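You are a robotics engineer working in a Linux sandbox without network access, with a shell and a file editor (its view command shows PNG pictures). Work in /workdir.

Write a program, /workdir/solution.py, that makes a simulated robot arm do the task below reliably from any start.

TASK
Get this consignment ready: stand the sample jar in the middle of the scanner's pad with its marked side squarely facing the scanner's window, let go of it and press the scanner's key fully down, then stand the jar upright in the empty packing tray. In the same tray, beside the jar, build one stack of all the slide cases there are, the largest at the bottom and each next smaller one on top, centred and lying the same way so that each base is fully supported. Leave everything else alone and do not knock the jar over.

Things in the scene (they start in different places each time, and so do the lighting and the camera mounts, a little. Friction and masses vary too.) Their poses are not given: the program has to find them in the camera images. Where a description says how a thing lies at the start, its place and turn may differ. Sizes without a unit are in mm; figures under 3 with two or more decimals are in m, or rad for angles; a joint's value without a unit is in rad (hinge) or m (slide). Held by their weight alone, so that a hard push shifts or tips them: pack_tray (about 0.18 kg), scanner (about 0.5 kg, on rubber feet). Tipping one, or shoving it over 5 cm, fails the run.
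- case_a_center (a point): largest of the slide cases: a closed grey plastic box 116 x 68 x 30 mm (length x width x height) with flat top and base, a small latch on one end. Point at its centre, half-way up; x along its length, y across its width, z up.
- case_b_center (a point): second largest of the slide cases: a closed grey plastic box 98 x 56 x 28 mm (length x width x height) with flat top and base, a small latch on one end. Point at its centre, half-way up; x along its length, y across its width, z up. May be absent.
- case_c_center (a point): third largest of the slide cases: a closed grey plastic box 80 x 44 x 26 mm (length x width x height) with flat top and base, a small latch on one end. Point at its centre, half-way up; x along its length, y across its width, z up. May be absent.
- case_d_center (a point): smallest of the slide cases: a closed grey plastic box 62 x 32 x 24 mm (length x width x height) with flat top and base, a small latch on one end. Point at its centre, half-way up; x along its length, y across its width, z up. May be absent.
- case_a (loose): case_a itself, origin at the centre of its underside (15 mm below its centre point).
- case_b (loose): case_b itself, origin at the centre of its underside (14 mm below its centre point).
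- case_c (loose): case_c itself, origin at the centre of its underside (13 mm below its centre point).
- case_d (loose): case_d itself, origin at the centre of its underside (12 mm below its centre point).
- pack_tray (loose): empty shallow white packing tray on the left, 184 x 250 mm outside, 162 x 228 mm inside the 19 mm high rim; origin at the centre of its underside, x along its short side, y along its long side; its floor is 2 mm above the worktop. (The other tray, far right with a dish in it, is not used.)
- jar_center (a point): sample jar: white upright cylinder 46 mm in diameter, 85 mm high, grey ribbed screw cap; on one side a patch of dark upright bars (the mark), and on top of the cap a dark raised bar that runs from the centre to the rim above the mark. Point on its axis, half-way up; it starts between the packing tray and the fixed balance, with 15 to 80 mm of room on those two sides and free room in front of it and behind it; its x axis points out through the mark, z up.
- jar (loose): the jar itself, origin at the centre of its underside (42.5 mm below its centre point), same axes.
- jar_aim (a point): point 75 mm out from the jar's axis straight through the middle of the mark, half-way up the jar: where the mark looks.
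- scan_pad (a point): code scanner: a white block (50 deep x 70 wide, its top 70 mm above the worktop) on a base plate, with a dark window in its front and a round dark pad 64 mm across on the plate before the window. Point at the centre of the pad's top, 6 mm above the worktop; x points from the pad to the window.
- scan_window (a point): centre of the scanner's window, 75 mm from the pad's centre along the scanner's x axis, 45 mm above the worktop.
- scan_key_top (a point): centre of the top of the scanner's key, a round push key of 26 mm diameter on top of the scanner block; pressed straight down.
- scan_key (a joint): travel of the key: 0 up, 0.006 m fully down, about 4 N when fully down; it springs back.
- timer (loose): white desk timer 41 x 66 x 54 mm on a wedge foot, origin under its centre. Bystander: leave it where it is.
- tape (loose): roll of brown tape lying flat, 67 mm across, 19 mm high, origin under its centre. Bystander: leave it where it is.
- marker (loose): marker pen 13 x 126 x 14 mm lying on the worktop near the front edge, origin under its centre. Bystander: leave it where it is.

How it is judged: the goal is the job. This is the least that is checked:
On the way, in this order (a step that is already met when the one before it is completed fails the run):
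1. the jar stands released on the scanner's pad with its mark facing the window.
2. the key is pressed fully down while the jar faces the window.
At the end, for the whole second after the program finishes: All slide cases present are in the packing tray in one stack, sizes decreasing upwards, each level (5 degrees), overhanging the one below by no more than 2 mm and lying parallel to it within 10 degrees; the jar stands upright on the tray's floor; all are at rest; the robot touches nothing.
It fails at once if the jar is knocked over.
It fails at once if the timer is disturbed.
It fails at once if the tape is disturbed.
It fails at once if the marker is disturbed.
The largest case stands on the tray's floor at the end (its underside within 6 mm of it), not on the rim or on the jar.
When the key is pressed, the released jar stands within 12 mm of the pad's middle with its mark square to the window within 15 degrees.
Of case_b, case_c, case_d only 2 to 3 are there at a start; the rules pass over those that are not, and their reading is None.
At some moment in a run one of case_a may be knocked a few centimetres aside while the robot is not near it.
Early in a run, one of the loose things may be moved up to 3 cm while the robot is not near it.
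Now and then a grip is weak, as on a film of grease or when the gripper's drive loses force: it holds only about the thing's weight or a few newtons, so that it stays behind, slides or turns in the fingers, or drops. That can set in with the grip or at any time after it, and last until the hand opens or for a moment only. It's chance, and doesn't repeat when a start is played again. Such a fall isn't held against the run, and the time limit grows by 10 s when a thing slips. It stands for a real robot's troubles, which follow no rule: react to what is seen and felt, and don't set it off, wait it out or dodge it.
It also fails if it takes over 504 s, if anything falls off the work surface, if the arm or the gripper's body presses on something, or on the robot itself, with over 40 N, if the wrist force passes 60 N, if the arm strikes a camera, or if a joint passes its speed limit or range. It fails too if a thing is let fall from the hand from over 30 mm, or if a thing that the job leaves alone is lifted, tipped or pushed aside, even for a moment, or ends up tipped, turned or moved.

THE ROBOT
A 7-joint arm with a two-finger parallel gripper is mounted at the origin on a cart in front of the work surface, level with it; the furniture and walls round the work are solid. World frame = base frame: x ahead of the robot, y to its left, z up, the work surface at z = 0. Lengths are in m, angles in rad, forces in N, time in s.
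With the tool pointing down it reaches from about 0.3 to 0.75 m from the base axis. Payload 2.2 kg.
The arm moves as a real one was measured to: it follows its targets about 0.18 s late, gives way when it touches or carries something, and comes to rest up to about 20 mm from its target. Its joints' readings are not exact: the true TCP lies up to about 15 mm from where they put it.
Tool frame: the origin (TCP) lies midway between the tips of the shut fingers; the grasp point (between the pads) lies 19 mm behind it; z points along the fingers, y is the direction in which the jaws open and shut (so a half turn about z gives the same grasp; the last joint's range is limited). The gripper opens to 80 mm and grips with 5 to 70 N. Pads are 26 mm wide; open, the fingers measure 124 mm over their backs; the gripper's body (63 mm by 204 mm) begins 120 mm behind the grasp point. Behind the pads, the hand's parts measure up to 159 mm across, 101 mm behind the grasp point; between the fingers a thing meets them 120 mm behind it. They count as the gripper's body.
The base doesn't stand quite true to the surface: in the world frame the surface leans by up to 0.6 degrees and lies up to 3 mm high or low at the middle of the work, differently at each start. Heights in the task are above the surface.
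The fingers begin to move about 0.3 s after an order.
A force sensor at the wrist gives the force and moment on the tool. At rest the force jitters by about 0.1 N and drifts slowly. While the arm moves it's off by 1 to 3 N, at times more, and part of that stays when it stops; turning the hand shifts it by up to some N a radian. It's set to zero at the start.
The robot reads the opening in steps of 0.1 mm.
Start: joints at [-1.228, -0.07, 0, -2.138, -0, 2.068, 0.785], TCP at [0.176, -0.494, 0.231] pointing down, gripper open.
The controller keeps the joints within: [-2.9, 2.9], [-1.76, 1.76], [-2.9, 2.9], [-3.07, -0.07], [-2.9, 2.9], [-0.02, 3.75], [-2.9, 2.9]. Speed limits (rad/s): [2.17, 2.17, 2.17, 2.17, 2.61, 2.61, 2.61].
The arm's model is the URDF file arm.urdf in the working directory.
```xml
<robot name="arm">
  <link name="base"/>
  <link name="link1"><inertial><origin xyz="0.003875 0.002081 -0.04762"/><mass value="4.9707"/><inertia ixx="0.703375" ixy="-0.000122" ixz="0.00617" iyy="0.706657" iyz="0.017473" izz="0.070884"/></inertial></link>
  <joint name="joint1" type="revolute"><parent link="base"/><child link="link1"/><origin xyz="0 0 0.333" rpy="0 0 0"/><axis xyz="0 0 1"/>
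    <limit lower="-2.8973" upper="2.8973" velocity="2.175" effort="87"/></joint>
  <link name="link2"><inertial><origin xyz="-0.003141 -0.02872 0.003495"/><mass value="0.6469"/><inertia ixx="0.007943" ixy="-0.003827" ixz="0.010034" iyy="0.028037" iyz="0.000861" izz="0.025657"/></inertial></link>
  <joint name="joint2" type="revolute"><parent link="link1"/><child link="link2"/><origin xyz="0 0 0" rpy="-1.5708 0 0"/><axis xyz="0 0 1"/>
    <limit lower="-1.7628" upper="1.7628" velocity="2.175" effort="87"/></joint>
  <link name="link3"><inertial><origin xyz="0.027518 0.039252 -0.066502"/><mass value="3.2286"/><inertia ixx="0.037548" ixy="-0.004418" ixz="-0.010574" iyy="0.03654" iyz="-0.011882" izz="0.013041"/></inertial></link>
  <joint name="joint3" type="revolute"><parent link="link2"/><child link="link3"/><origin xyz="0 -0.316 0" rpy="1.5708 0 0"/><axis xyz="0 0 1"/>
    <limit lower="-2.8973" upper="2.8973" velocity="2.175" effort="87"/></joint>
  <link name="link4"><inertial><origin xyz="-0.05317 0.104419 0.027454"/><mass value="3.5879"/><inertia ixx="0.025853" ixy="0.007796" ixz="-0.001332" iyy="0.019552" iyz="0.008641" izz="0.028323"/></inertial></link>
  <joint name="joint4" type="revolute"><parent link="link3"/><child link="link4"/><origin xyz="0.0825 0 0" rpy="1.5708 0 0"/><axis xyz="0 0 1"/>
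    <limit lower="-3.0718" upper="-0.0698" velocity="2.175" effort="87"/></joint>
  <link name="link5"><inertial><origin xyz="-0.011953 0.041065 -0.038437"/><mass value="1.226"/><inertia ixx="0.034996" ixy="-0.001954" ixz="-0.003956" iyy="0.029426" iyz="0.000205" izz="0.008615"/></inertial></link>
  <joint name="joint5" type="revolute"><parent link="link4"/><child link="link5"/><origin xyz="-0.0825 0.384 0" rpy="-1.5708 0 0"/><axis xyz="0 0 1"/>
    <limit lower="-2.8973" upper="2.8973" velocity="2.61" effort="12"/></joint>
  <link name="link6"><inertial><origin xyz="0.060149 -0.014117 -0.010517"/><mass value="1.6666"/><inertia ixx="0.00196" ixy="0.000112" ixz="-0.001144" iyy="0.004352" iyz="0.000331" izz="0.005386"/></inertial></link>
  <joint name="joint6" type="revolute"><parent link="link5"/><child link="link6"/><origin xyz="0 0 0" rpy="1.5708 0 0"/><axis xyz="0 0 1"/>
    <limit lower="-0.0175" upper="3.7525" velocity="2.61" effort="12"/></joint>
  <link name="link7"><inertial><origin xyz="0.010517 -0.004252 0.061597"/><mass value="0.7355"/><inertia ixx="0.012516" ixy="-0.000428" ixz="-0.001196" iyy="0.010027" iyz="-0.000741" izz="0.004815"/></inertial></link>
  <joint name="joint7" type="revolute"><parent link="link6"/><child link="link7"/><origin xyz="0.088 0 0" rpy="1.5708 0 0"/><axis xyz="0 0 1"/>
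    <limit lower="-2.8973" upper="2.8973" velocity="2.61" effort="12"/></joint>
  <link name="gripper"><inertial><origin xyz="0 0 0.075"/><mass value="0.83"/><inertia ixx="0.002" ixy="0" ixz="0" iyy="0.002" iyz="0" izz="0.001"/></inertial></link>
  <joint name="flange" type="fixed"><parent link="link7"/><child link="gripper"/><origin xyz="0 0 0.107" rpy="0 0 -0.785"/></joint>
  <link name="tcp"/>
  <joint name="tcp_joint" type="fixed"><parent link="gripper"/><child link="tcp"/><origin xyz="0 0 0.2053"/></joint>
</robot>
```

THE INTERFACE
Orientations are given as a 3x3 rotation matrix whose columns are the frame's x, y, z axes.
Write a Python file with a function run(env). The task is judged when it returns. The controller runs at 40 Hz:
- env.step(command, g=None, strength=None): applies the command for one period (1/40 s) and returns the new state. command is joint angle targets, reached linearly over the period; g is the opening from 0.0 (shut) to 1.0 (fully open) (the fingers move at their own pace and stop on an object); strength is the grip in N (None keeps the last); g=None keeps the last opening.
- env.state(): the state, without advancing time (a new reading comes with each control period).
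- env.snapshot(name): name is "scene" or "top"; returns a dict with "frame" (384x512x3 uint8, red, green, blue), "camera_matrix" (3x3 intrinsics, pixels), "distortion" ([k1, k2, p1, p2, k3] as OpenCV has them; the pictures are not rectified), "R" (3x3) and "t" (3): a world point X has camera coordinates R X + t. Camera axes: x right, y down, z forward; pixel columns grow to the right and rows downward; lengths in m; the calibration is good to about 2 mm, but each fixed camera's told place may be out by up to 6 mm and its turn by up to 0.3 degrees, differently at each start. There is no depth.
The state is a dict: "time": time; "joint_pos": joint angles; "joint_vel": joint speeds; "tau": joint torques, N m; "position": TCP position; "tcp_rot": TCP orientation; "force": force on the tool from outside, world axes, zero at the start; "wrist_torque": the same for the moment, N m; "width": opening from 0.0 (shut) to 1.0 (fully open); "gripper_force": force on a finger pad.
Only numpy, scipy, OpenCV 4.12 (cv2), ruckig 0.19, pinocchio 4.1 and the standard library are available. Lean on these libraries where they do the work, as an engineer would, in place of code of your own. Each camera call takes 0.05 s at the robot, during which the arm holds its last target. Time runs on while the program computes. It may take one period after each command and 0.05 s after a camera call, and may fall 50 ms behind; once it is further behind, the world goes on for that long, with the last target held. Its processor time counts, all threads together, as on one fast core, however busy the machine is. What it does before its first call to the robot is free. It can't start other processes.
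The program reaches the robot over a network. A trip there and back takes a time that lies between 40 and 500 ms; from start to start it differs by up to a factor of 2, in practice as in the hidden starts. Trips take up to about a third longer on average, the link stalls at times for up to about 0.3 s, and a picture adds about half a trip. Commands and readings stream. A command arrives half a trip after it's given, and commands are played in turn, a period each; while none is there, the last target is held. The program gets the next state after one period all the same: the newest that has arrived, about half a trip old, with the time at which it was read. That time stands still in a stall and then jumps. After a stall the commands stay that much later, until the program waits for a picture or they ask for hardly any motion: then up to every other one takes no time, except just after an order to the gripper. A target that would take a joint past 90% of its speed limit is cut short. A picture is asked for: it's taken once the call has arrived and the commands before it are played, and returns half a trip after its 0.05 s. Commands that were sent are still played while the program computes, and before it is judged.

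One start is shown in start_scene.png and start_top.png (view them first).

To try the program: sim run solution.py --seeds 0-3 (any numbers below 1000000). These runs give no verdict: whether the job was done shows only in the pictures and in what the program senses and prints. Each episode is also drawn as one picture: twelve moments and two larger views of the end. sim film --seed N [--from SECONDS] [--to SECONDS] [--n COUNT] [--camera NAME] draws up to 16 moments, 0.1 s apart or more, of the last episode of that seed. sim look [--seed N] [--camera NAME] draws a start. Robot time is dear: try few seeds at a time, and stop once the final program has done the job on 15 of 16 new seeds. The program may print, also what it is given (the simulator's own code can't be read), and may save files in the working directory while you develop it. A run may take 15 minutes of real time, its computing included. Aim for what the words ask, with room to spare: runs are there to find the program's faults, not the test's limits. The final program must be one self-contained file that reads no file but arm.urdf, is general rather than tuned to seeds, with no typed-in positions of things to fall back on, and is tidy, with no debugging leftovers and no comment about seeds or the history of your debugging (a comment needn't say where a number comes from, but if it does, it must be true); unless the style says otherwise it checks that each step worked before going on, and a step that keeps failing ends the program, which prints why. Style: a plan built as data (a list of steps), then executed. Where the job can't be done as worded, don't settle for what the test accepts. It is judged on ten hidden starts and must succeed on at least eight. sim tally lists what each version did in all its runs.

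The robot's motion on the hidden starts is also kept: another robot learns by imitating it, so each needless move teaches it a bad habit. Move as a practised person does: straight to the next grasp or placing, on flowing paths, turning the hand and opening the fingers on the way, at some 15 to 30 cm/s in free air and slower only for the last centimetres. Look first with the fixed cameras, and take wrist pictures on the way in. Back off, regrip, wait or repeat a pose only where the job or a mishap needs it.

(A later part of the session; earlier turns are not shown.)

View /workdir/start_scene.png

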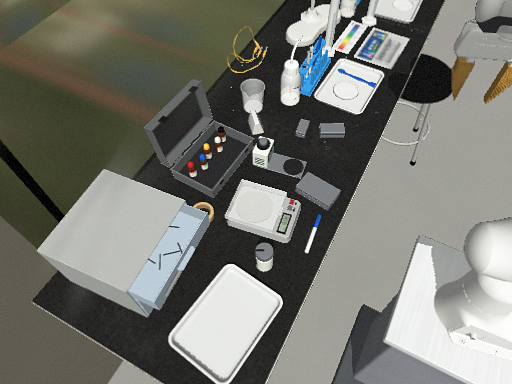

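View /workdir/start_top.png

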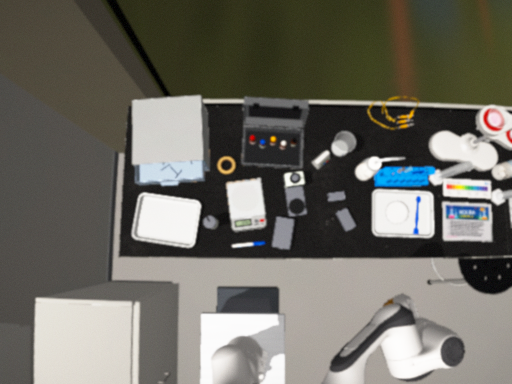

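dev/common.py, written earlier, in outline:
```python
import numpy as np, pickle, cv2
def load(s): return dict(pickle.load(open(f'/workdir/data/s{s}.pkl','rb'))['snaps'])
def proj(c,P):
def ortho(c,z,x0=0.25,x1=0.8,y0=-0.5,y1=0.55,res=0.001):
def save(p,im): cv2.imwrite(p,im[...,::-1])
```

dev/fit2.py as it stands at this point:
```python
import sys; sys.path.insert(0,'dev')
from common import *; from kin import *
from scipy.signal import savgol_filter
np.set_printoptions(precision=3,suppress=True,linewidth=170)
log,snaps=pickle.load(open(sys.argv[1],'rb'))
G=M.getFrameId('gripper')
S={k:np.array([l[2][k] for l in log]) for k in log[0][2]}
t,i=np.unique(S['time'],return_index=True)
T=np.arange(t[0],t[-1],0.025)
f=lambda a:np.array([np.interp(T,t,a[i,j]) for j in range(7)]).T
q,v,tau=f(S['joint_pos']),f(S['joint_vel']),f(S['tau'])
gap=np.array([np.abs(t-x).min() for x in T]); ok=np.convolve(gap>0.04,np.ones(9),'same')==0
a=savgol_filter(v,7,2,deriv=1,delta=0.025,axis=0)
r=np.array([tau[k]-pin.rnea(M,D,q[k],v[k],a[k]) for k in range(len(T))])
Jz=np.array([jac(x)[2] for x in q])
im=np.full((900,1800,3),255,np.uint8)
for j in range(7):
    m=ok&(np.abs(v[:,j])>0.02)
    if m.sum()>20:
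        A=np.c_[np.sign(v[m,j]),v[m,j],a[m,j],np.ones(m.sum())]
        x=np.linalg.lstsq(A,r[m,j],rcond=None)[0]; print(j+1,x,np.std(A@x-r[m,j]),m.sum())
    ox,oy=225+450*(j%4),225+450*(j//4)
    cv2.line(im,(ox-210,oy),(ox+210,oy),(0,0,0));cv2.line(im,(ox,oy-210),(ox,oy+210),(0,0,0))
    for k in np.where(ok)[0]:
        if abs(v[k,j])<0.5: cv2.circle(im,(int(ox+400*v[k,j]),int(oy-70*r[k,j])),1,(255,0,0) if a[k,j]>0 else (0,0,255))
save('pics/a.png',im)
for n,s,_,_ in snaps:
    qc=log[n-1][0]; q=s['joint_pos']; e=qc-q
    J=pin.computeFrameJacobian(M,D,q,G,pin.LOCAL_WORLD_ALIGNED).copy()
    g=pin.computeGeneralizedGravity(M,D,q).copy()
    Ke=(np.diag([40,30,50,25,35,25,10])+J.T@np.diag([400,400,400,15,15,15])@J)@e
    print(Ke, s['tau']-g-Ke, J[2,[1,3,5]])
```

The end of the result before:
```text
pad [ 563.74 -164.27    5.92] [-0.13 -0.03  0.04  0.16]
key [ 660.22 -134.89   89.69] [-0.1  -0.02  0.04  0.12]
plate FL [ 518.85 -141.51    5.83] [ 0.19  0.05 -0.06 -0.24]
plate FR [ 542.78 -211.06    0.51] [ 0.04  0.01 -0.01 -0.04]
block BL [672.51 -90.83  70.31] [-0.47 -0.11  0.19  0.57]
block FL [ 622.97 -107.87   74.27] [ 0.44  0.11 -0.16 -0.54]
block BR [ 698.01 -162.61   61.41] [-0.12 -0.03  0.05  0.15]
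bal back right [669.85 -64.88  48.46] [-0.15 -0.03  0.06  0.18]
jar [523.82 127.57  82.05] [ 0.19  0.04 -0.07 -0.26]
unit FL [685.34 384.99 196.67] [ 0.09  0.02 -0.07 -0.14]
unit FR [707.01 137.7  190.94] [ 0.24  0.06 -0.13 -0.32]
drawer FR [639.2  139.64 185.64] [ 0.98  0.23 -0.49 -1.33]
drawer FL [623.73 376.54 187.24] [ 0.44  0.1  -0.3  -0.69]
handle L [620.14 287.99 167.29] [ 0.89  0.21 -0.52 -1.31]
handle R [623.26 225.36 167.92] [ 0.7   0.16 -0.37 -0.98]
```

```bash
cd /workdir; mkdir -p src; cat > src/1_head.py <<'E'
"""Scan the sample jar, pack it, and stack the slide cases beside it.

The parts, in order: the shapes of the things and of the arm; Vision, which fits
their outlines to the pictures and so also calibrates joints, cameras and worktop;
Arm, which plays smooth paths on the soft servo; Job, the skills; and the plan.
Lengths are in m, angles in rad, forces in N.
"""
from dataclasses import dataclass, field
from functools import cached_property
from itertools import product

import cv2
import numpy as np
import pinocchio as pin
import ruckig
from scipy.linalg import block_diag
from scipy.spatial import cKDTree

cv2.setNumThreads(1)

MODEL = pin.buildModelFromUrdf("arm.urdf")
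DATA = MODEL.createData()
PERIOD = 1 / 40
FULL_OPENING = 0.080


class StepFailed(Exception):
    """A step did not work; the message says why."""


# ---------------------------------------------------------------- geometry

def wrap(angle, period=2 * np.pi):
    return (angle + period / 2) % period - period / 2


def turned(xy, yaw):
    c, s = np.cos(yaw), np.sin(yaw)
    return np.asarray(xy) @ np.array([[c, s], [-s, c]])


def carried(frame, points):
    """Points given in an SE3 frame, in the world."""
    return points @ frame.rotation.T + frame.translation


def link_frame(q, link="tcp"):
    pin.framesForwardKinematics(MODEL, DATA, q)
    return DATA.oMf[MODEL.getFrameId(link)].copy()


def jacobian(q, link="tcp"):
    return pin.computeFrameJacobian(MODEL, DATA, q, MODEL.getFrameId(link),
                                    pin.LOCAL_WORLD_ALIGNED).copy()


def box(xs, ys, zs):
    return np.array(list(product(xs, ys, zs)), float)


def disc(radius, zs, centre=(0, 0), count=24):
    a = np.linspace(0, 2 * np.pi, count, endpoint=False)
    ring = np.c_[np.cos(a), np.sin(a)] * radius + centre
    return np.vstack([np.c_[ring, np.full(count, z)] for z in zs])


def rounded(xs, ys, zs, radius):
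    corners = product((xs[0] + radius, xs[1] - radius), (ys[0] + radius, ys[1] - radius))
    return np.vstack([disc(radius, zs, corner, 16) for corner in corners])


def rod(start, end, radius):
    ball = np.array([d for d in product((-1, 0, 1), repeat=3) if any(d)], float)
    ball *= radius / np.linalg.norm(ball, axis=1, keepdims=True)
    return np.vstack([ball + start, ball + end])


E
cat > src/2_shapes.py <<'E'
# ---------------------------------------------------------------- shapes

@dataclass
class Outline:
    """A convex set of points whose hull shows as an edge in a picture."""
    points: np.ndarray
    sign: int                       # +1: brighter inside, -1: darker inside
    channel: str = "grey"
    keep: object = None             # which points of the edge to use


@dataclass(eq=False)
class Thing:
    """Something on the bench. Its frame has its origin on its underside."""
    name: str
    solids: list                    # convex point sets
    outlines: list
    turn_period: float = 2 * np.pi  # the turn after which it looks the same
    pose: np.ndarray = None         # x, y, yaw; None while its place is unknown
    level: float = 0.0              # height of its underside above the worktop

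    @cached_property
    def size(self):
        return np.ptp(np.vstack(self.solids), axis=0)

    @property
    def top(self):
        return self.level + self.size[2]

    def at(self, xy):
        return self.pose[:2] + turned(xy, self.pose[2])


CASE_SIZES = {"case_a": (0.116, 0.068, 0.030), "case_b": (0.098, 0.056, 0.028),
              "case_c": (0.080, 0.044, 0.026), "case_d": (0.062, 0.032, 0.024)}
JAR_RADIUS, JAR_HEIGHT, JAR_CAP_TOP = 0.023, 0.085, 0.083
PAD_LEVEL, KEY_OFFSET, KEY_TOP, KEY_TRAVEL = 0.006, (0.100, 0), 0.089, 0.006
TRAY_FLOOR, TRAY_INSIDE = 0.002, np.array([0.162, 0.228])


def make_case(name):
    length, width, height = CASE_SIZES[name]
    xs, ys = (-length / 2, length / 2), (-width / 2, width / 2)
    body = box(xs, ys, (0, height))
    return Thing(name, [body], [Outline(body, +1), Outline(box(xs, ys, [height]), +1)], np.pi)


def make_jar():
    body = disc(JAR_RADIUS, (0, JAR_CAP_TOP))
    return Thing("jar", [disc(JAR_RADIUS, (0, JAR_HEIGHT))],
                 [Outline(body, +1), Outline(disc(JAR_RADIUS, [JAR_CAP_TOP]), +1)])


def make_scanner():
    plate = box((-0.037, 0.125), (-0.037, 0.037), (0, 0.004))
    block = box((0.075, 0.125), (-0.035, 0.035), (0, 0.070))
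    return Thing("scanner", [plate, block, disc(0.019, (0.070, KEY_TOP), KEY_OFFSET)], [
        Outline(disc(0.032, [PAD_LEVEL]), -1),
        Outline(plate[1::2], +1, keep=lambda p: p[:, 0] < 0.060),
        Outline(block[1::2], +1),
        Outline(disc(0.013, [KEY_TOP], KEY_OFFSET), +1)])


def make_tray():
    body = rounded((-0.092, 0.092), (-0.125, 0.125), (0, 0.019), 0.027)
    return Thing("tray", [body], [Outline(body[body[:, 2] > 0], +1)], np.pi)


def make_balance():
    body = box((-0.093, 0.093), (-0.066, 0.066), (0, 0.048))
    return Thing("balance", [body], [Outline(body[1::2], +1)], np.pi)


def make_drawers():
    """The drawer unit; its origin is under the front edge of the open drawer."""
    top = box((0, 0.30), (-0.122, 0.122), [0.190])
    return Thing("drawers", [box((-0.022, 0.30), (-0.128, 0.128), (0, 0.197))],
                 [Outline(top, +1, keep=lambda p: p[:, 0] < 0.20)])


# A finger is a wedge with a flat inner face: its thickness against the distance from its tip.
FINGER_RISE = np.array([0, 0.010, 0.020, 0.040, 0.060, 0.075, 0.120])
FINGER_THICKNESS = np.array([0.002, 0.0078, 0.0132, 0.0225, 0.0293, 0.0332, 0.0395])
FINGER_HALF_WIDTH = 0.0129
HAND_BODY = box((-0.033, 0.033), (-0.104, 0.104), (-0.210, -0.139))
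ARM_SOLIDS = [
    ("tcp", HAND_BODY),
    ("tcp", box((-0.025, 0.025), (-0.090, 0.090), (-0.255, -0.205))),
    ("tcp", rod((0, 0, -0.240), (0, 0, -0.345), 0.052)),
    ("link6", rod((0, 0, -0.005), (0.060, 0.020, 0), 0.056)),
    ("link5", rod((0, 0, 0), (0, 0.080, 0), 0.058)),
    ("link5", rod((0, 0.085, 0), (0, 0.050, -0.200), 0.046)),
    ("link5", rod((0, 0.010, -0.200), (0, 0, -0.380), 0.066)),
    ("link4", rod((0, 0, -0.060), (0, 0, 0.060), 0.070)),
    ("link3", rod((0, 0, -0.300), (0.030, 0, -0.030), 0.072))]
# The dark, slanted disc on top of the wrist, in the frame of link 6.
WRIST_CAP = disc(1, [0], count=32) @ np.array([[0.0337, -0.0070, 0], [0, 0.0006, -0.0329], [0, 0, 0]]) \
    + (0.0881, 0.0729, 0.0006)


def finger(side, opening):
    """One finger, in the tool frame."""
    profile = [(0, 0), (0, FINGER_RISE[-1]), *zip(FINGER_THICKNESS, FINGER_RISE)]
    return np.array([(x, side * (opening / 2 + y), -z) for y, z in profile
                     for x in (-FINGER_HALF_WIDTH, FINGER_HALF_WIDTH)])


E
cat > src/3_vision.py <<'E'
# ---------------------------------------------------------------- vision

# The calibration: joint offsets; each camera's place, turn and focal length; the worktop's
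# height and lean; and a small shift of the hand that the rest does not explain.
JOINTS, WORKTOP, SLACK = slice(0, 7), slice(21, 24), slice(24, 27)
CAMERA = {"scene": slice(7, 14), "top": slice(14, 21)}
CALIBRATION_SIGMA = np.r_[[0.008] * 7, ([0.0035] * 3 + [0.003] * 3 + [0.003]) * 2,
                          0.002, 0.005, 0.005, [0.0007] * 3]
EDGE_SIGMA, EDGE_BIAS_SIGMA, EDGE_SHIFT_SIGMA = 0.35, 0.35, 0.15        # pixels
EDGE_CONTRAST = 3.0                                                     # grey levels a pixel
BENCH_X, BENCH_Y = (0.30, 0.76), (-0.60, 0.60)                          # what the arm can reach


class Picture:
    """A snapshot, with the arm's readings at that moment."""

    def __init__(self, camera, shot, state):
        self.camera = camera
        self.q, self.opening = state["joint_pos"], state["width"] * FULL_OPENING
        self.matrix, self.distortion = np.array(shot["camera_matrix"]), shot["distortion"]
        self.rotation = np.array(shot["R"])
        self.centre = -self.rotation.T @ shot["t"]
        self.rgb = cv2.GaussianBlur(shot["frame"].astype(np.float32), (5, 5), 0.6)
        self.grey = cv2.cvtColor(self.rgb, cv2.COLOR_RGB2GRAY)
        channels = {"grey": self.grey, "warm": self.rgb[..., 0] - self.rgb[..., 2]}
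        self.gradient = {name: cv2.merge([cv2.Scharr(c, -1, 1, 0, scale=1 / 32),
                                          cv2.Scharr(c, -1, 0, 1, scale=1 / 32)])
                         for name, c in channels.items()}

    @cached_property
    def edge_field(self):
        """The grey gradient, scaled so that faint and strong edges count nearly alike."""
        gx, gy = cv2.split(self.gradient["grey"])
        scale = cv2.dilate(cv2.magnitude(gx, gy), np.ones((3, 3))) + 2 * EDGE_CONTRAST
        return cv2.merge([gx / scale, gy / scale])

    def project(self, points, calibration):
        error = calibration[CAMERA[self.camera]]
        p = (points - self.centre - error[:3]) @ (pin.exp3(error[3:6]) @ self.rotation).T
        u = p[:, :2] / p[:, 2:]
        r2 = (u * u).sum(1, keepdims=True)
        k1, k2, _, _, k3 = self.distortion
        u *= (1 + r2 * (k1 + r2 * (k2 + r2 * k3))) * (1 + error[6])
        return u * self.matrix.diagonal()[:2] + self.matrix[:2, 2]

    def unproject(self, pixels, z, calibration):
        """Where the rays through the pixels meet the height z."""
        error = calibration[CAMERA[self.camera]]
        u = cv2.undistortPoints(np.array(pixels, float).reshape(-1, 1, 2), self.matrix,
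                                np.array(self.distortion))[:, 0] / (1 + error[6])
        rays = np.c_[u, np.ones(len(u))] @ pin.exp3(error[3:6]) @ self.rotation
        centre = self.centre + error[:3]
        return centre[:2] + rays[:, :2] * (z - centre[2]) / rays[:, 2:]


def sample(image, pixels):
    return cv2.remap(image, np.array(pixels, np.float32, ndmin=3), None, cv2.INTER_LINEAR)


@dataclass
class Edge:
    """Points along an outline as one picture shows it."""
    points: np.ndarray              # in the body's frame
    pixels: np.ndarray
    normals: np.ndarray             # outward, in the picture

    def only(self, which):
        return Edge(self.points[which], self.pixels[which], self.normals[which])


def trace(outline, pixels, spacing=2.0):
    """Evenly spaced points round the hull of an outline whose points project to `pixels`."""
    corners = cv2.convexHull(pixels.astype(np.float32), returnPoints=False)[:, 0]
    corners = np.r_[corners, corners[0]]
    sides = np.diff(pixels[corners], axis=0)
    lengths = np.linalg.norm(sides, axis=1)
    ends = np.cumsum(lengths)
    along = np.arange(spacing / 2, ends[-1], spacing)
    k = np.searchsorted(ends, along)
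    share = (1 - (ends[k] - along) / lengths[k])[:, None]
    a, b = corners[k], corners[k + 1]
    edge = Edge(outline.points[a] * (1 - share) + outline.points[b] * share,
                pixels[a] + sides[k] * share, sides[k, ::-1] * (1, -1) / lengths[k, None])
    return edge.only(outline.keep(edge.points)) if outline.keep else edge


def edge_offsets(picture, outline, edge, reach):
    """How far along each normal the picture's edge lies; NaN where there is none."""
    steps = np.arange(-reach, reach + 0.01, 0.25)
    spots = edge.pixels[:, None] + steps[:, None] * edge.normals[:, None]
    slope = -outline.sign * (sample(picture.gradient[outline.channel], spots)
                             * edge.normals[:, None]).sum(2)
    best, peak = slope.argmax(1), slope.max(1)
    weight = np.maximum(slope - 0.7 * peak[:, None], 1e-9) * (abs(steps - steps[best, None]) <= 1)
    found = (best > 0) & (best < len(steps) - 1) & (peak > EDGE_CONTRAST)
    return np.where(found, weight @ steps / weight.sum(1), np.nan)


@dataclass
class Sighting:
    """An outline to be fitted in one picture."""
    picture: Picture
    outline: Outline
    frame: object                   # (calibration, pose) -> the outline's frame in the world
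    clear: np.ndarray               # mask of the pixels where nothing hides it

    def pixels(self, points, calibration, pose):
        return self.picture.project(carried(self.frame(calibration, pose), points), calibration)

    def whole_edge(self, calibration, pose):
        return trace(self.outline, self.pixels(self.outline.points, calibration, pose))

    def edge(self, calibration, pose):
        edge = self.whole_edge(calibration, pose)
        return edge.only(sample(self.clear, edge.pixels)[0] > 250) if len(edge.pixels) else edge


@dataclass
class Fit:
    pose: np.ndarray
    calibration: np.ndarray
    covariance: np.ndarray
    points: int                     # how many edge points were in view
    quality: float                  # the share of them that lie on an edge in the picture


class Vision:
    """Finds things and the hand in pictures, and keeps the calibration that they imply."""

    def __init__(self):
        self.calibration = np.zeros(len(CALIBRATION_SIGMA))
        self.covariance = np.diag(CALIBRATION_SIGMA ** 2)

    def worktop(self, xy, calibration=None):
        """The worktop's z at a place."""
        height, *lean = (self.calibration if calibration is None else calibration)[WORKTOP]
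        return height + lean[0] * (xy[0] - np.mean(BENCH_X)) + lean[1] * xy[1]

    def resting_frame(self, pose, level, calibration=None):
        z = self.worktop(pose, calibration) + level
        return pin.SE3(pin.rpy.rpyToMatrix(0, 0, pose[2]), np.array([pose[0], pose[1], z]))

    def arm_frame(self, q, link="tcp", calibration=None):
        calibration = self.calibration if calibration is None else calibration
        frame = link_frame(q + calibration[JOINTS], link)
        frame.translation += calibration[SLACK]
        return frame

    def solids(self, thing):
        frame = self.resting_frame(thing.pose, thing.level)
        return [carried(frame, solid) for solid in thing.solids]

    def arm_solids(self, picture, sides=(-1, 1)):
        parts = ARM_SOLIDS + [("tcp", finger(side, picture.opening)) for side in sides]
        return [carried(self.arm_frame(picture.q, link), solid) for link, solid in parts]

    def clear_of(self, picture, solids, margin=2):
        """Mask of the pixels that these solids do not cover."""
        clear = np.full(picture.grey.shape, 255, np.uint8)
        for solid in solids:
            pixels = picture.project(solid, self.calibration).clip(-2000, 2000)
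            hull = cv2.convexHull(pixels.round().astype(np.int32))
            cv2.fillConvexPoly(clear, hull, 0)
        return cv2.erode(clear, np.ones((2 * margin + 1,) * 2), borderValue=0)

    def adopt(self, fit):
        self.calibration, self.covariance = fit.calibration, fit.covariance

    def fit(self, sightings, pose, pose_sigma, shifts=None):
        """Robust least squares over the calibration and one pose, from edges near the outlines.

        Each outline may also be a little swollen and shifted in its picture, as light and
        blur make it. `shifts` says, for each picture, where to look for the edges at first.
        """
        n, count = len(self.calibration), len(self.calibration) + len(pose)
        prior = np.r_[self.calibration, pose, np.zeros(3 * len(sightings))]
        loose = np.r_[pose_sigma, [EDGE_BIAS_SIGMA, *[EDGE_SHIFT_SIGMA] * 2] * len(sightings)]
        information = block_diag(np.linalg.inv(self.covariance), np.diag(loose ** -2.0))
        x = prior.copy()
        for reach in (2.5, 1.75):
            rows, misses, in_view = [np.zeros((0, len(x)))], [np.zeros(0)], 0
            for i, s in enumerate(sightings):
                edge = s.edge(x[:n], x[n:count])
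                if len(edge.pixels) < 3:
                    continue
                shift = shifts[s.picture] if shifts else np.zeros(2)
                shifted = Edge(edge.points, edge.pixels + shift, edge.normals)
                miss = edge_offsets(s.picture, s.outline, shifted, reach) + edge.normals @ shift
                in_view += len(miss)
                edge, miss = edge.only(np.isfinite(miss)), miss[np.isfinite(miss)]
                row = np.zeros((len(miss), len(x)))
                row[:, :count] = self._slopes(s, edge, x[:n], x[n:count])
                row[:, count + 3 * i:count + 3 * i + 3] = np.c_[np.ones(len(miss)), edge.normals]
                rows.append(row)
                misses.append(miss + row[:, :count] @ (x - prior)[:count])
            rows, misses, shifts = np.vstack(rows), np.concatenate(misses), None
            weight = np.ones(len(misses))
            for scale in (1.5, 1.0, 0.6, 0.5, 0.5):
                normal = information + rows.T * weight @ rows / EDGE_SIGMA ** 2
                step = np.linalg.solve(normal, rows.T * weight @ misses / EDGE_SIGMA ** 2)
                weight = 1 / (1 + ((misses - rows @ step) / scale) ** 2) ** 2
            x = prior + step
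        left = misses - rows[:, :count] @ step[:count]
        return Fit(x[n:count], x[:n], np.linalg.inv(normal)[:n, :n], in_view,
                   (abs(left) < 0.8).sum() / max(in_view, 1))

    @staticmethod
    def _slopes(sighting, edge, calibration, pose, step=1e-5):
        """How the edge points move along their normals with the calibration and the pose."""
        x, n = np.r_[calibration, pose], len(calibration)
        slopes = np.zeros((len(edge.points), len(x)))
        start = sighting.pixels(edge.points, calibration, pose)
        for j in np.r_[JOINTS, CAMERA[sighting.picture.camera], WORKTOP, SLACK, n:len(x)]:
            y = x.copy()
            y[j] += step
            moved = sighting.pixels(edge.points, y[:n], y[n:]) - start
            slopes[:, j] = (moved * edge.normals).sum(1) / step
        return slopes

    def best_shift(self, sightings, pose, reach):
        """The shift in one picture, up to `reach` pixels, that best lays outlines on edges."""
        shifts = np.array(list(product(range(-reach, reach + 1), repeat=2)), float)
        score = -0.5 * (shifts ** 2).sum(1) / reach ** 2
        for s in sightings:
            edge = s.edge(self.calibration, pose)
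            if len(edge.pixels):
                gradient = sample(s.picture.gradient[s.outline.channel], edge.pixels + shifts[:, None])
                score += np.tanh(-s.outline.sign * (gradient * edge.normals).sum(2) / 20).sum(1)
        return shifts[score.argmax()]

    def fit_from_afar(self, sightings, pose, pose_sigma, reach):
        shifts = {p: self.best_shift([s for s in sightings if s.picture is p], pose, reach)
                  for p in {s.picture for s in sightings}}
        return self.fit(sightings, pose, pose_sigma, shifts)

    def search(self, sightings, centre, half_size, yaws, count=1):
        """The best matches (score, pose) of outlines in one picture, within a window."""
        picture, clear = sightings[0].picture, sightings[0].clear
        z = self.worktop(centre) + sightings[0].frame(self.calibration, np.r_[centre, 0]).translation[2] \
            + sightings[0].outline.points[:, 2].max()
        window = picture.project(box(*np.c_[centre - half_size, centre + half_size], [z]), self.calibration)
        middle = picture.project(np.r_[centre, z][None], self.calibration)[0]
        low, high = np.floor(window.min(0) - middle).astype(int), np.ceil(window.max(0) - middle).astype(int)
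        field_ = cv2.bitwise_and(picture.edge_field, picture.edge_field, mask=clear)
        scores = []
        for yaw in yaws:
            edges = [s.whole_edge(self.calibration, np.r_[centre, yaw]) for s in sightings]
            cells = np.vstack([e.pixels for e in edges]).round().astype(int)
            slopes = np.vstack([-s.outline.sign * e.normals for s, e in zip(sightings, edges)])
            corner = cells.min(0)
            template = np.zeros((*(np.ptp(cells, axis=0)[::-1] + 1), 2), np.float32)
            np.add.at(template, tuple((cells - corner).T[::-1]), slopes / len(cells))
            crop = cv2.warpAffine(field_, np.c_[np.eye(2), -corner - low],
                                  tuple(high - low + template.shape[1::-1]), flags=cv2.INTER_NEAREST)
            scores.append(cv2.matchTemplate(crop, template, cv2.TM_CCORR))
        best, which = np.max(scores, 0), np.argmax(scores, 0)
        matches = []
        for _ in range(count):
            _, score, _, (u, v) = cv2.minMaxLoc(best)
            xy = picture.unproject(middle + low + (u, v), z, self.calibration)[0]
            matches.append((score, np.r_[xy, yaws[which[v, u]]]))
            cv2.circle(best, (u, v), 6, -1, -1)
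        return matches

    def see_hand(self, pictures, held=()):
        """Calibrate on the fingers and the wrist's cap."""
        self.calibration[SLACK] = 0
        self.covariance[SLACK, :] = self.covariance[:, SLACK] = 0
        self.covariance[SLACK, SLACK] = np.diag(CALIBRATION_SIGMA[SLACK] ** 2)
        sightings = []
        for p in pictures:
            on = lambda link, q=p.q: lambda calibration, _: self.arm_frame(q, link, calibration)
            sightings.append(Sighting(p, Outline(WRIST_CAP, -1), on("link6"), self.clear_of(p, [])))
            for side in (-1, 1) if p.camera == "scene" else ():
                tip = Outline(finger(side, p.opening), +1, "warm", lambda points: points[:, 2] > -0.072)
                clear = self.clear_of(p, self.arm_solids(p, [-side]) + list(held), 1)
                sightings.append(Sighting(p, tip, on("tcp"), clear))
        shifts = {}
        fit = self.fit_from_afar(sightings, np.zeros(0), np.zeros(0), 12)
        return fit

    def sightings(self, picture, thing, hidden_by=(), level=None):
        level = thing.level if level is None else level
        clear = self.clear_of(picture, self.arm_solids(picture) + list(hidden_by))
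        frame = lambda calibration, pose: self.resting_frame(pose, level, calibration)
        return [Sighting(picture, outline, frame, clear) for outline in thing.outlines]
E
cat src/[123]*.py > dev/v.py
cat > dev/t1.py <<'E'
import os; os.environ['OMP_NUM_THREADS']='1'
import sys,time; sys.path.insert(0,'dev')
from common import *; from v import *
np.set_printoptions(precision=3,suppress=True,linewidth=170)
def survey(seed,verbose=True):
    d=pickle.load(open(f'data/s{seed}.pkl','rb')); P={n:Picture(n,c,d['state']) for n,c in d['snaps']}
    V=Vision(); t0=time.process_time(); out={}
    f=V.see_hand(list(P.values())); V.adopt(f); txt=f'{seed} hand {f.points} {f.quality:.2f} |'
    found=[]
    R=np.radians
    for th,yaws,tiles in [(make_tray(),R(np.arange(-24,25,4)),[((.5,.3),(.2,.3))]),(make_balance(),R(np.arange(-24,25,4)),[((.53,0),(.23,.3))]),(make_drawers(),R(np.arange(-12,13,3)),[((.65,.3),(.15,.3))]),
         (make_scanner(),R(np.arange(-48,49,6)),[((.53,y),(.23,.2)) for y in (-.2,.2)]),(make_jar(),[0],[((.53,y),(.23,.15)) for y in (-.15,.15)])]+[(make_case(n),np.linspace(0,np.pi,k,endpoint=False),[((.53,y),(.23,.15)) for y in (-.45,-.15)]) for n,k in zip(CASE_SIZES,(28,24,20,16))]:
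        hid=[s for t in found for s in V.solids(t)]
        S=V.sightings(P['top'],th,hid)
        m=sorted([x for c,h in tiles for x in V.search(S,np.array(c),np.array(h),yaws,2)],key=lambda x:-x[0])
        S=V.sightings(P['top'],th)
        f=V.fit(S,m[0][1],[.02,.02,.3])
        if th.name not in('balance','drawers'):
            S=S+V.sightings(P['scene'],th)
            f=V.fit_from_afar(S,f.pose,[.02,.02,.3],7 if th.name=='tray' else 4)
        txt+=f' {th.name[-6:]} {m[0][0]:.2f}/{m[1][0]:.2f} q{f.quality:.2f}'
        if m[0][0]>.45:
            th.pose=f.pose; found.append(th); out[th.name]=(th,S)
            if th.name not in('balance','drawers'): V.adopt(f)
    if verbose: print(txt,'%.2fs'%(time.process_time()-t0))
    return V,P,out
if __name__=='__main__':
  ims=[]
  for seed in range(24):
    V,P,out=survey(seed)
    if seed in (0,20):
      row=[]
      for n,p in P.items():
        o=(140,80) if n=='scene' else (110,70); sc=3.2
        im=cv2.warpAffine(load(seed)[n]['frame'],np.array([[sc,0,-sc*o[0]],[0,sc,-sc*o[1]]]),(900,800),flags=cv2.INTER_CUBIC)
        for th,S in out.values():
          for s in S:
            if s.picture is p:
              for u in (s.edge(V.calibration,th.pose).pixels-o)*sc: cv2.circle(im,(int(round(u[0])),int(round(u[1]))),1,(255,0,0),-1)
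        row.append(im)
      ims.append(np.hstack(row))
  save('pics/a.png',np.vstack(ims))
E
python3 dev/t1.py
```

View /workdir/pics/a.png

```text
0 hand 102 0.98 | tray 0.66/0.40 q0.98 alance 0.81/0.51 q0.99 rawers 0.58/0.50 q0.38 canner 0.61/0.30 q0.87 jar 0.76/0.55 q0.95 case_a 0.75/0.49 q0.98 case_b 0.76/0.55 q0.90 case_c 0.79/0.60 q1.00 case_d 0.74/0.70 q1.00 0.79s
1 hand 101 1.00 | tray 0.74/0.43 q1.00 alance 0.82/0.45 q0.98 rawers 0.59/0.50 q0.44 canner 0.58/0.26 q0.84 jar 0.77/0.52 q0.95 case_a 0.77/0.63 q0.98 case_b 0.74/0.55 q0.97 case_c 0.77/0.56 q0.95 case_d 0.75/0.64 q0.93 0.79s
2 hand 101 0.97 | tray 0.72/0.46 q0.97 alance 0.81/0.51 q0.98 rawers 0.58/0.45 q0.36 canner 0.55/0.29 q0.84 jar 0.77/0.52 q0.95 case_a 0.71/0.54 q0.96 case_b 0.56/0.38 q0.31 case_c 0.74/0.56 q0.94 case_d 0.76/0.56 q0.96 0.82s
3 hand 102 0.99 | tray 0.77/0.53 q0.98 alance 0.84/0.51 q0.96 rawers 0.56/0.45 q0.32 canner 0.62/0.31 q0.87 jar 0.76/0.52 q0.92 case_a 0.81/0.47 q0.96 case_b 0.75/0.56 q0.96 case_c 0.55/0.53 q0.36 case_d 0.75/0.74 q0.98 0.78s
4 hand 102 1.00 | tray 0.78/0.45 q0.98 alance 0.82/0.51 q0.98 rawers 0.54/0.45 q0.45 canner 0.63/0.30 q0.86 jar 0.75/0.49 q0.89 case_a 0.72/0.44 q0.88 case_b 0.58/0.41 q0.31 case_c 0.72/0.52 q0.93 case_d 0.76/0.67 q0.93 0.78s
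5 hand 102 0.98 | tray 0.79/0.52 q0.98 alance 0.84/0.49 q0.96 rawers 0.57/0.46 q0.40 canner 0.60/0.30 q0.88 jar 0.58/0.54 q0.26 case_a 0.75/0.44 q0.86 case_b 0.79/0.58 q0.86 case_c 0.56/0.53 q0.49 case_d 0.53/0.38 q0.41 0.78s
6 hand 99 0.99 | tray 0.70/0.48 q1.00 alance 0.82/0.49 q0.98 rawers 0.58/0.45 q0.62 canner 0.61/0.32 q0.87 jar 0.72/0.49 q0.91 case_a 0.74/0.43 q0.92 case_b 0.79/0.59 q0.92 case_c 0.51/0.45 q0.27 case_d 0.76/0.55 q0.90 0.78s
7 hand 102 0.99 | tray 0.71/0.46 q0.95 alance 0.84/0.50 q0.98 rawers 0.56/0.44 q0.62 canner 0.61/0.27 q0.83 jar 0.74/0.48 q0.88 case_a 0.80/0.47 q0.93 case_b 0.56/0.42 q0.36 case_c 0.74/0.47 q0.83 case_d 0.74/0.72 q0.95 0.79s
8 hand 100 0.97 | tray 0.73/0.48 q1.00 alance 0.82/0.50 q0.98 rawers 0.59/0.46 q0.38 canner 0.61/0.31 q0.88 jar 0.77/0.53 q0.90 case_a 0.77/0.47 q0.87 case_b 0.82/0.57 q0.97 case_c 0.76/0.56 q0.90 case_d 0.76/0.63 q0.85 0.76s
9 hand 100 0.99 | tray 0.76/0.47 q1.00 alance 0.80/0.49 q0.98 rawers 0.58/0.47 q0.43 canner 0.63/0.31 q0.83 jar 0.76/0.56 q0.92 case_a 0.78/0.44 q0.94 case_b 0.77/0.56 q0.96 case_c 0.77/0.56 q0.96 case_d 0.81/0.57 q0.94 0.73s
10 hand 101 0.99 | tray 0.72/0.49 q1.00 alance 0.80/0.53 q0.96 rawers 0.58/0.45 q0.38 canner 0.59/0.30 q0.87 jar 0.73/0.56 q0.91 case_a 0.74/0.50 q0.89 case_b 0.72/0.56 q0.93 case_c 0.79/0.58 q1.00 case_d 0.77/0.62 q1.00 0.72s
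11 hand 101 1.00 | tray 0.81/0.53 q1.00 alance 0.85/0.52 q1.00 rawers 0.58/0.48 q0.38 canner 0.61/0.28 q0.86 jar 0.75/0.55 q0.88 case_a 0.73/0.49 q0.88 case_b 0.74/0.53 q0.92 case_c 0.74/0.56 q0.90 case_d 0.60/0.59 q0.45 0.74s
12 hand 100 1.00 | tray 0.70/0.45 q1.00 alance 0.82/0.45 q0.98 rawers 0.56/0.45 q0.26 canner 0.59/0.27 q0.86 jar 0.52/0.49 q0.23 case_a 0.77/0.46 q0.99 case_b 0.72/0.59 q0.93 case_c 0.52/0.42 q0.37 case_d 0.78/0.53 q0.87 0.70s
13 hand 101 0.99 | tray 0.78/0.48 q1.00 alance 0.83/0.49 q0.97 rawers 0.56/0.44 q0.45 canner 0.65/0.38 q0.86 jar 0.55/0.51 q0.95 case_a 0.75/0.46 q0.92 case_b 0.81/0.56 q0.98 case_c 0.73/0.58 q0.94 case_d 0.72/0.61 q0.86 0.74s
14 hand 103 0.99 | tray 0.72/0.42 q0.97 alance 0.83/0.52 q0.93 rawers 0.58/0.47 q0.42 canner 0.58/0.30 q0.87 jar 0.74/0.51 q0.91 case_a 0.79/0.47 q0.95 case_b 0.74/0.58 q0.96 case_c 0.53/0.43 q0.27 case_d 0.74/0.47 q0.89 0.78s
15 hand 104 0.99 | tray 0.77/0.45 q0.99 alance 0.79/0.48 q0.98 rawers 0.56/0.45 q0.45 canner 0.58/0.27 q0.83 jar 0.71/0.56 q0.89 case_a 0.74/0.43 q0.91 case_b 0.57/0.40 q0.37 case_c 0.77/0.50 q0.93 case_d 0.77/0.64 q0.96 0.78s
16 hand 99 1.00 | tray 0.75/0.49 q0.99 alance 0.84/0.50 q0.99 rawers 0.58/0.46 q0.40 canner 0.64/0.31 q0.87 jar 0.74/0.54 q0.92 case_a 0.74/0.45 q0.88 case_b 0.80/0.59 q0.96 case_c 0.74/0.74 q0.94 case_d 0.75/0.63 q0.87 0.78s
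17 hand 104 1.00 | tray 0.75/0.53 q0.99 alance 0.83/0.51 q0.97 rawers 0.55/0.45 q0.30 canner 0.61/0.27 q0.83 jar 0.73/0.47 q0.92 case_a 0.74/0.52 q0.93 case_b 0.80/0.57 q1.00 case_c 0.51/0.48 q0.26 case_d 0.77/0.72 q0.91 0.80s
18 hand 101 1.00 | tray 0.73/0.44 q0.99 alance 0.83/0.47 q0.96 rawers 0.59/0.46 q0.21 canner 0.61/0.27 q0.86 jar 0.77/0.57 q0.96 case_a 0.72/0.46 q0.89 case_b 0.75/0.58 q0.92 case_c 0.74/0.54 q0.94 case_d 0.68/0.48 q0.40 0.79s
19 hand 102 0.99 | tray 0.75/0.45 q1.00 alance 0.80/0.50 q0.98 rawers 0.56/0.47 q0.34 canner 0.64/0.30 q0.85 jar 0.74/0.48 q0.97 case_a 0.75/0.45 q0.86 case_b 0.78/0.58 q0.99 case_c 0.56/0.44 q0.40 case_d 0.77/0.52 q0.96 0.78s
20 hand 101 1.00 | tray 0.77/0.50 q1.00 alance 0.79/0.49 q0.88 rawers 0.51/0.49 q0.42 canner 0.58/0.25 q0.88 jar 0.58/0.51 q0.36 case_a 0.74/0.64 q0.95 case_b 0.52/0.38 q0.36 case_c 0.67/0.41 q0.94 case_d 0.68/0.38 q0.88 0.74s
21 hand 99 1.00 | tray 0.71/0.43 q1.00 alance 0.81/0.51 q0.95 rawers 0.56/0.44 q0.29 canner 0.62/0.27 q0.86 jar 0.72/0.57 q0.92 case_a 0.74/0.45 q0.96 case_b 0.75/0.56 q0.97 case_c 0.78/0.55 q0.94 case_d 0.78/0.63 q0.92 0.73s
22 hand 101 1.00 | tray 0.72/0.48 q0.99 alance 0.84/0.52 q0.99 rawers 0.58/0.44 q0.53 canner 0.63/0.32 q0.85 jar 0.76/0.52 q0.91 case_a 0.73/0.45 q0.92 case_b 0.83/0.58 q0.98 case_c 0.70/0.54 q0.96 case_d 0.64/0.64 q0.37 0.77s
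23 hand 101 0.99 | tray 0.74/0.43 q0.99 alance 0.81/0.53 q0.99 rawers 0.57/0.50 q0.21 canner 0.61/0.33 q0.87 jar 0.77/0.52 q0.96 case_a 0.75/0.49 q0.94 case_b 0.69/0.51 q0.84 case_c 0.74/0.69 q0.90 case_d 0.71/0.56 q0.92 0.73s
```

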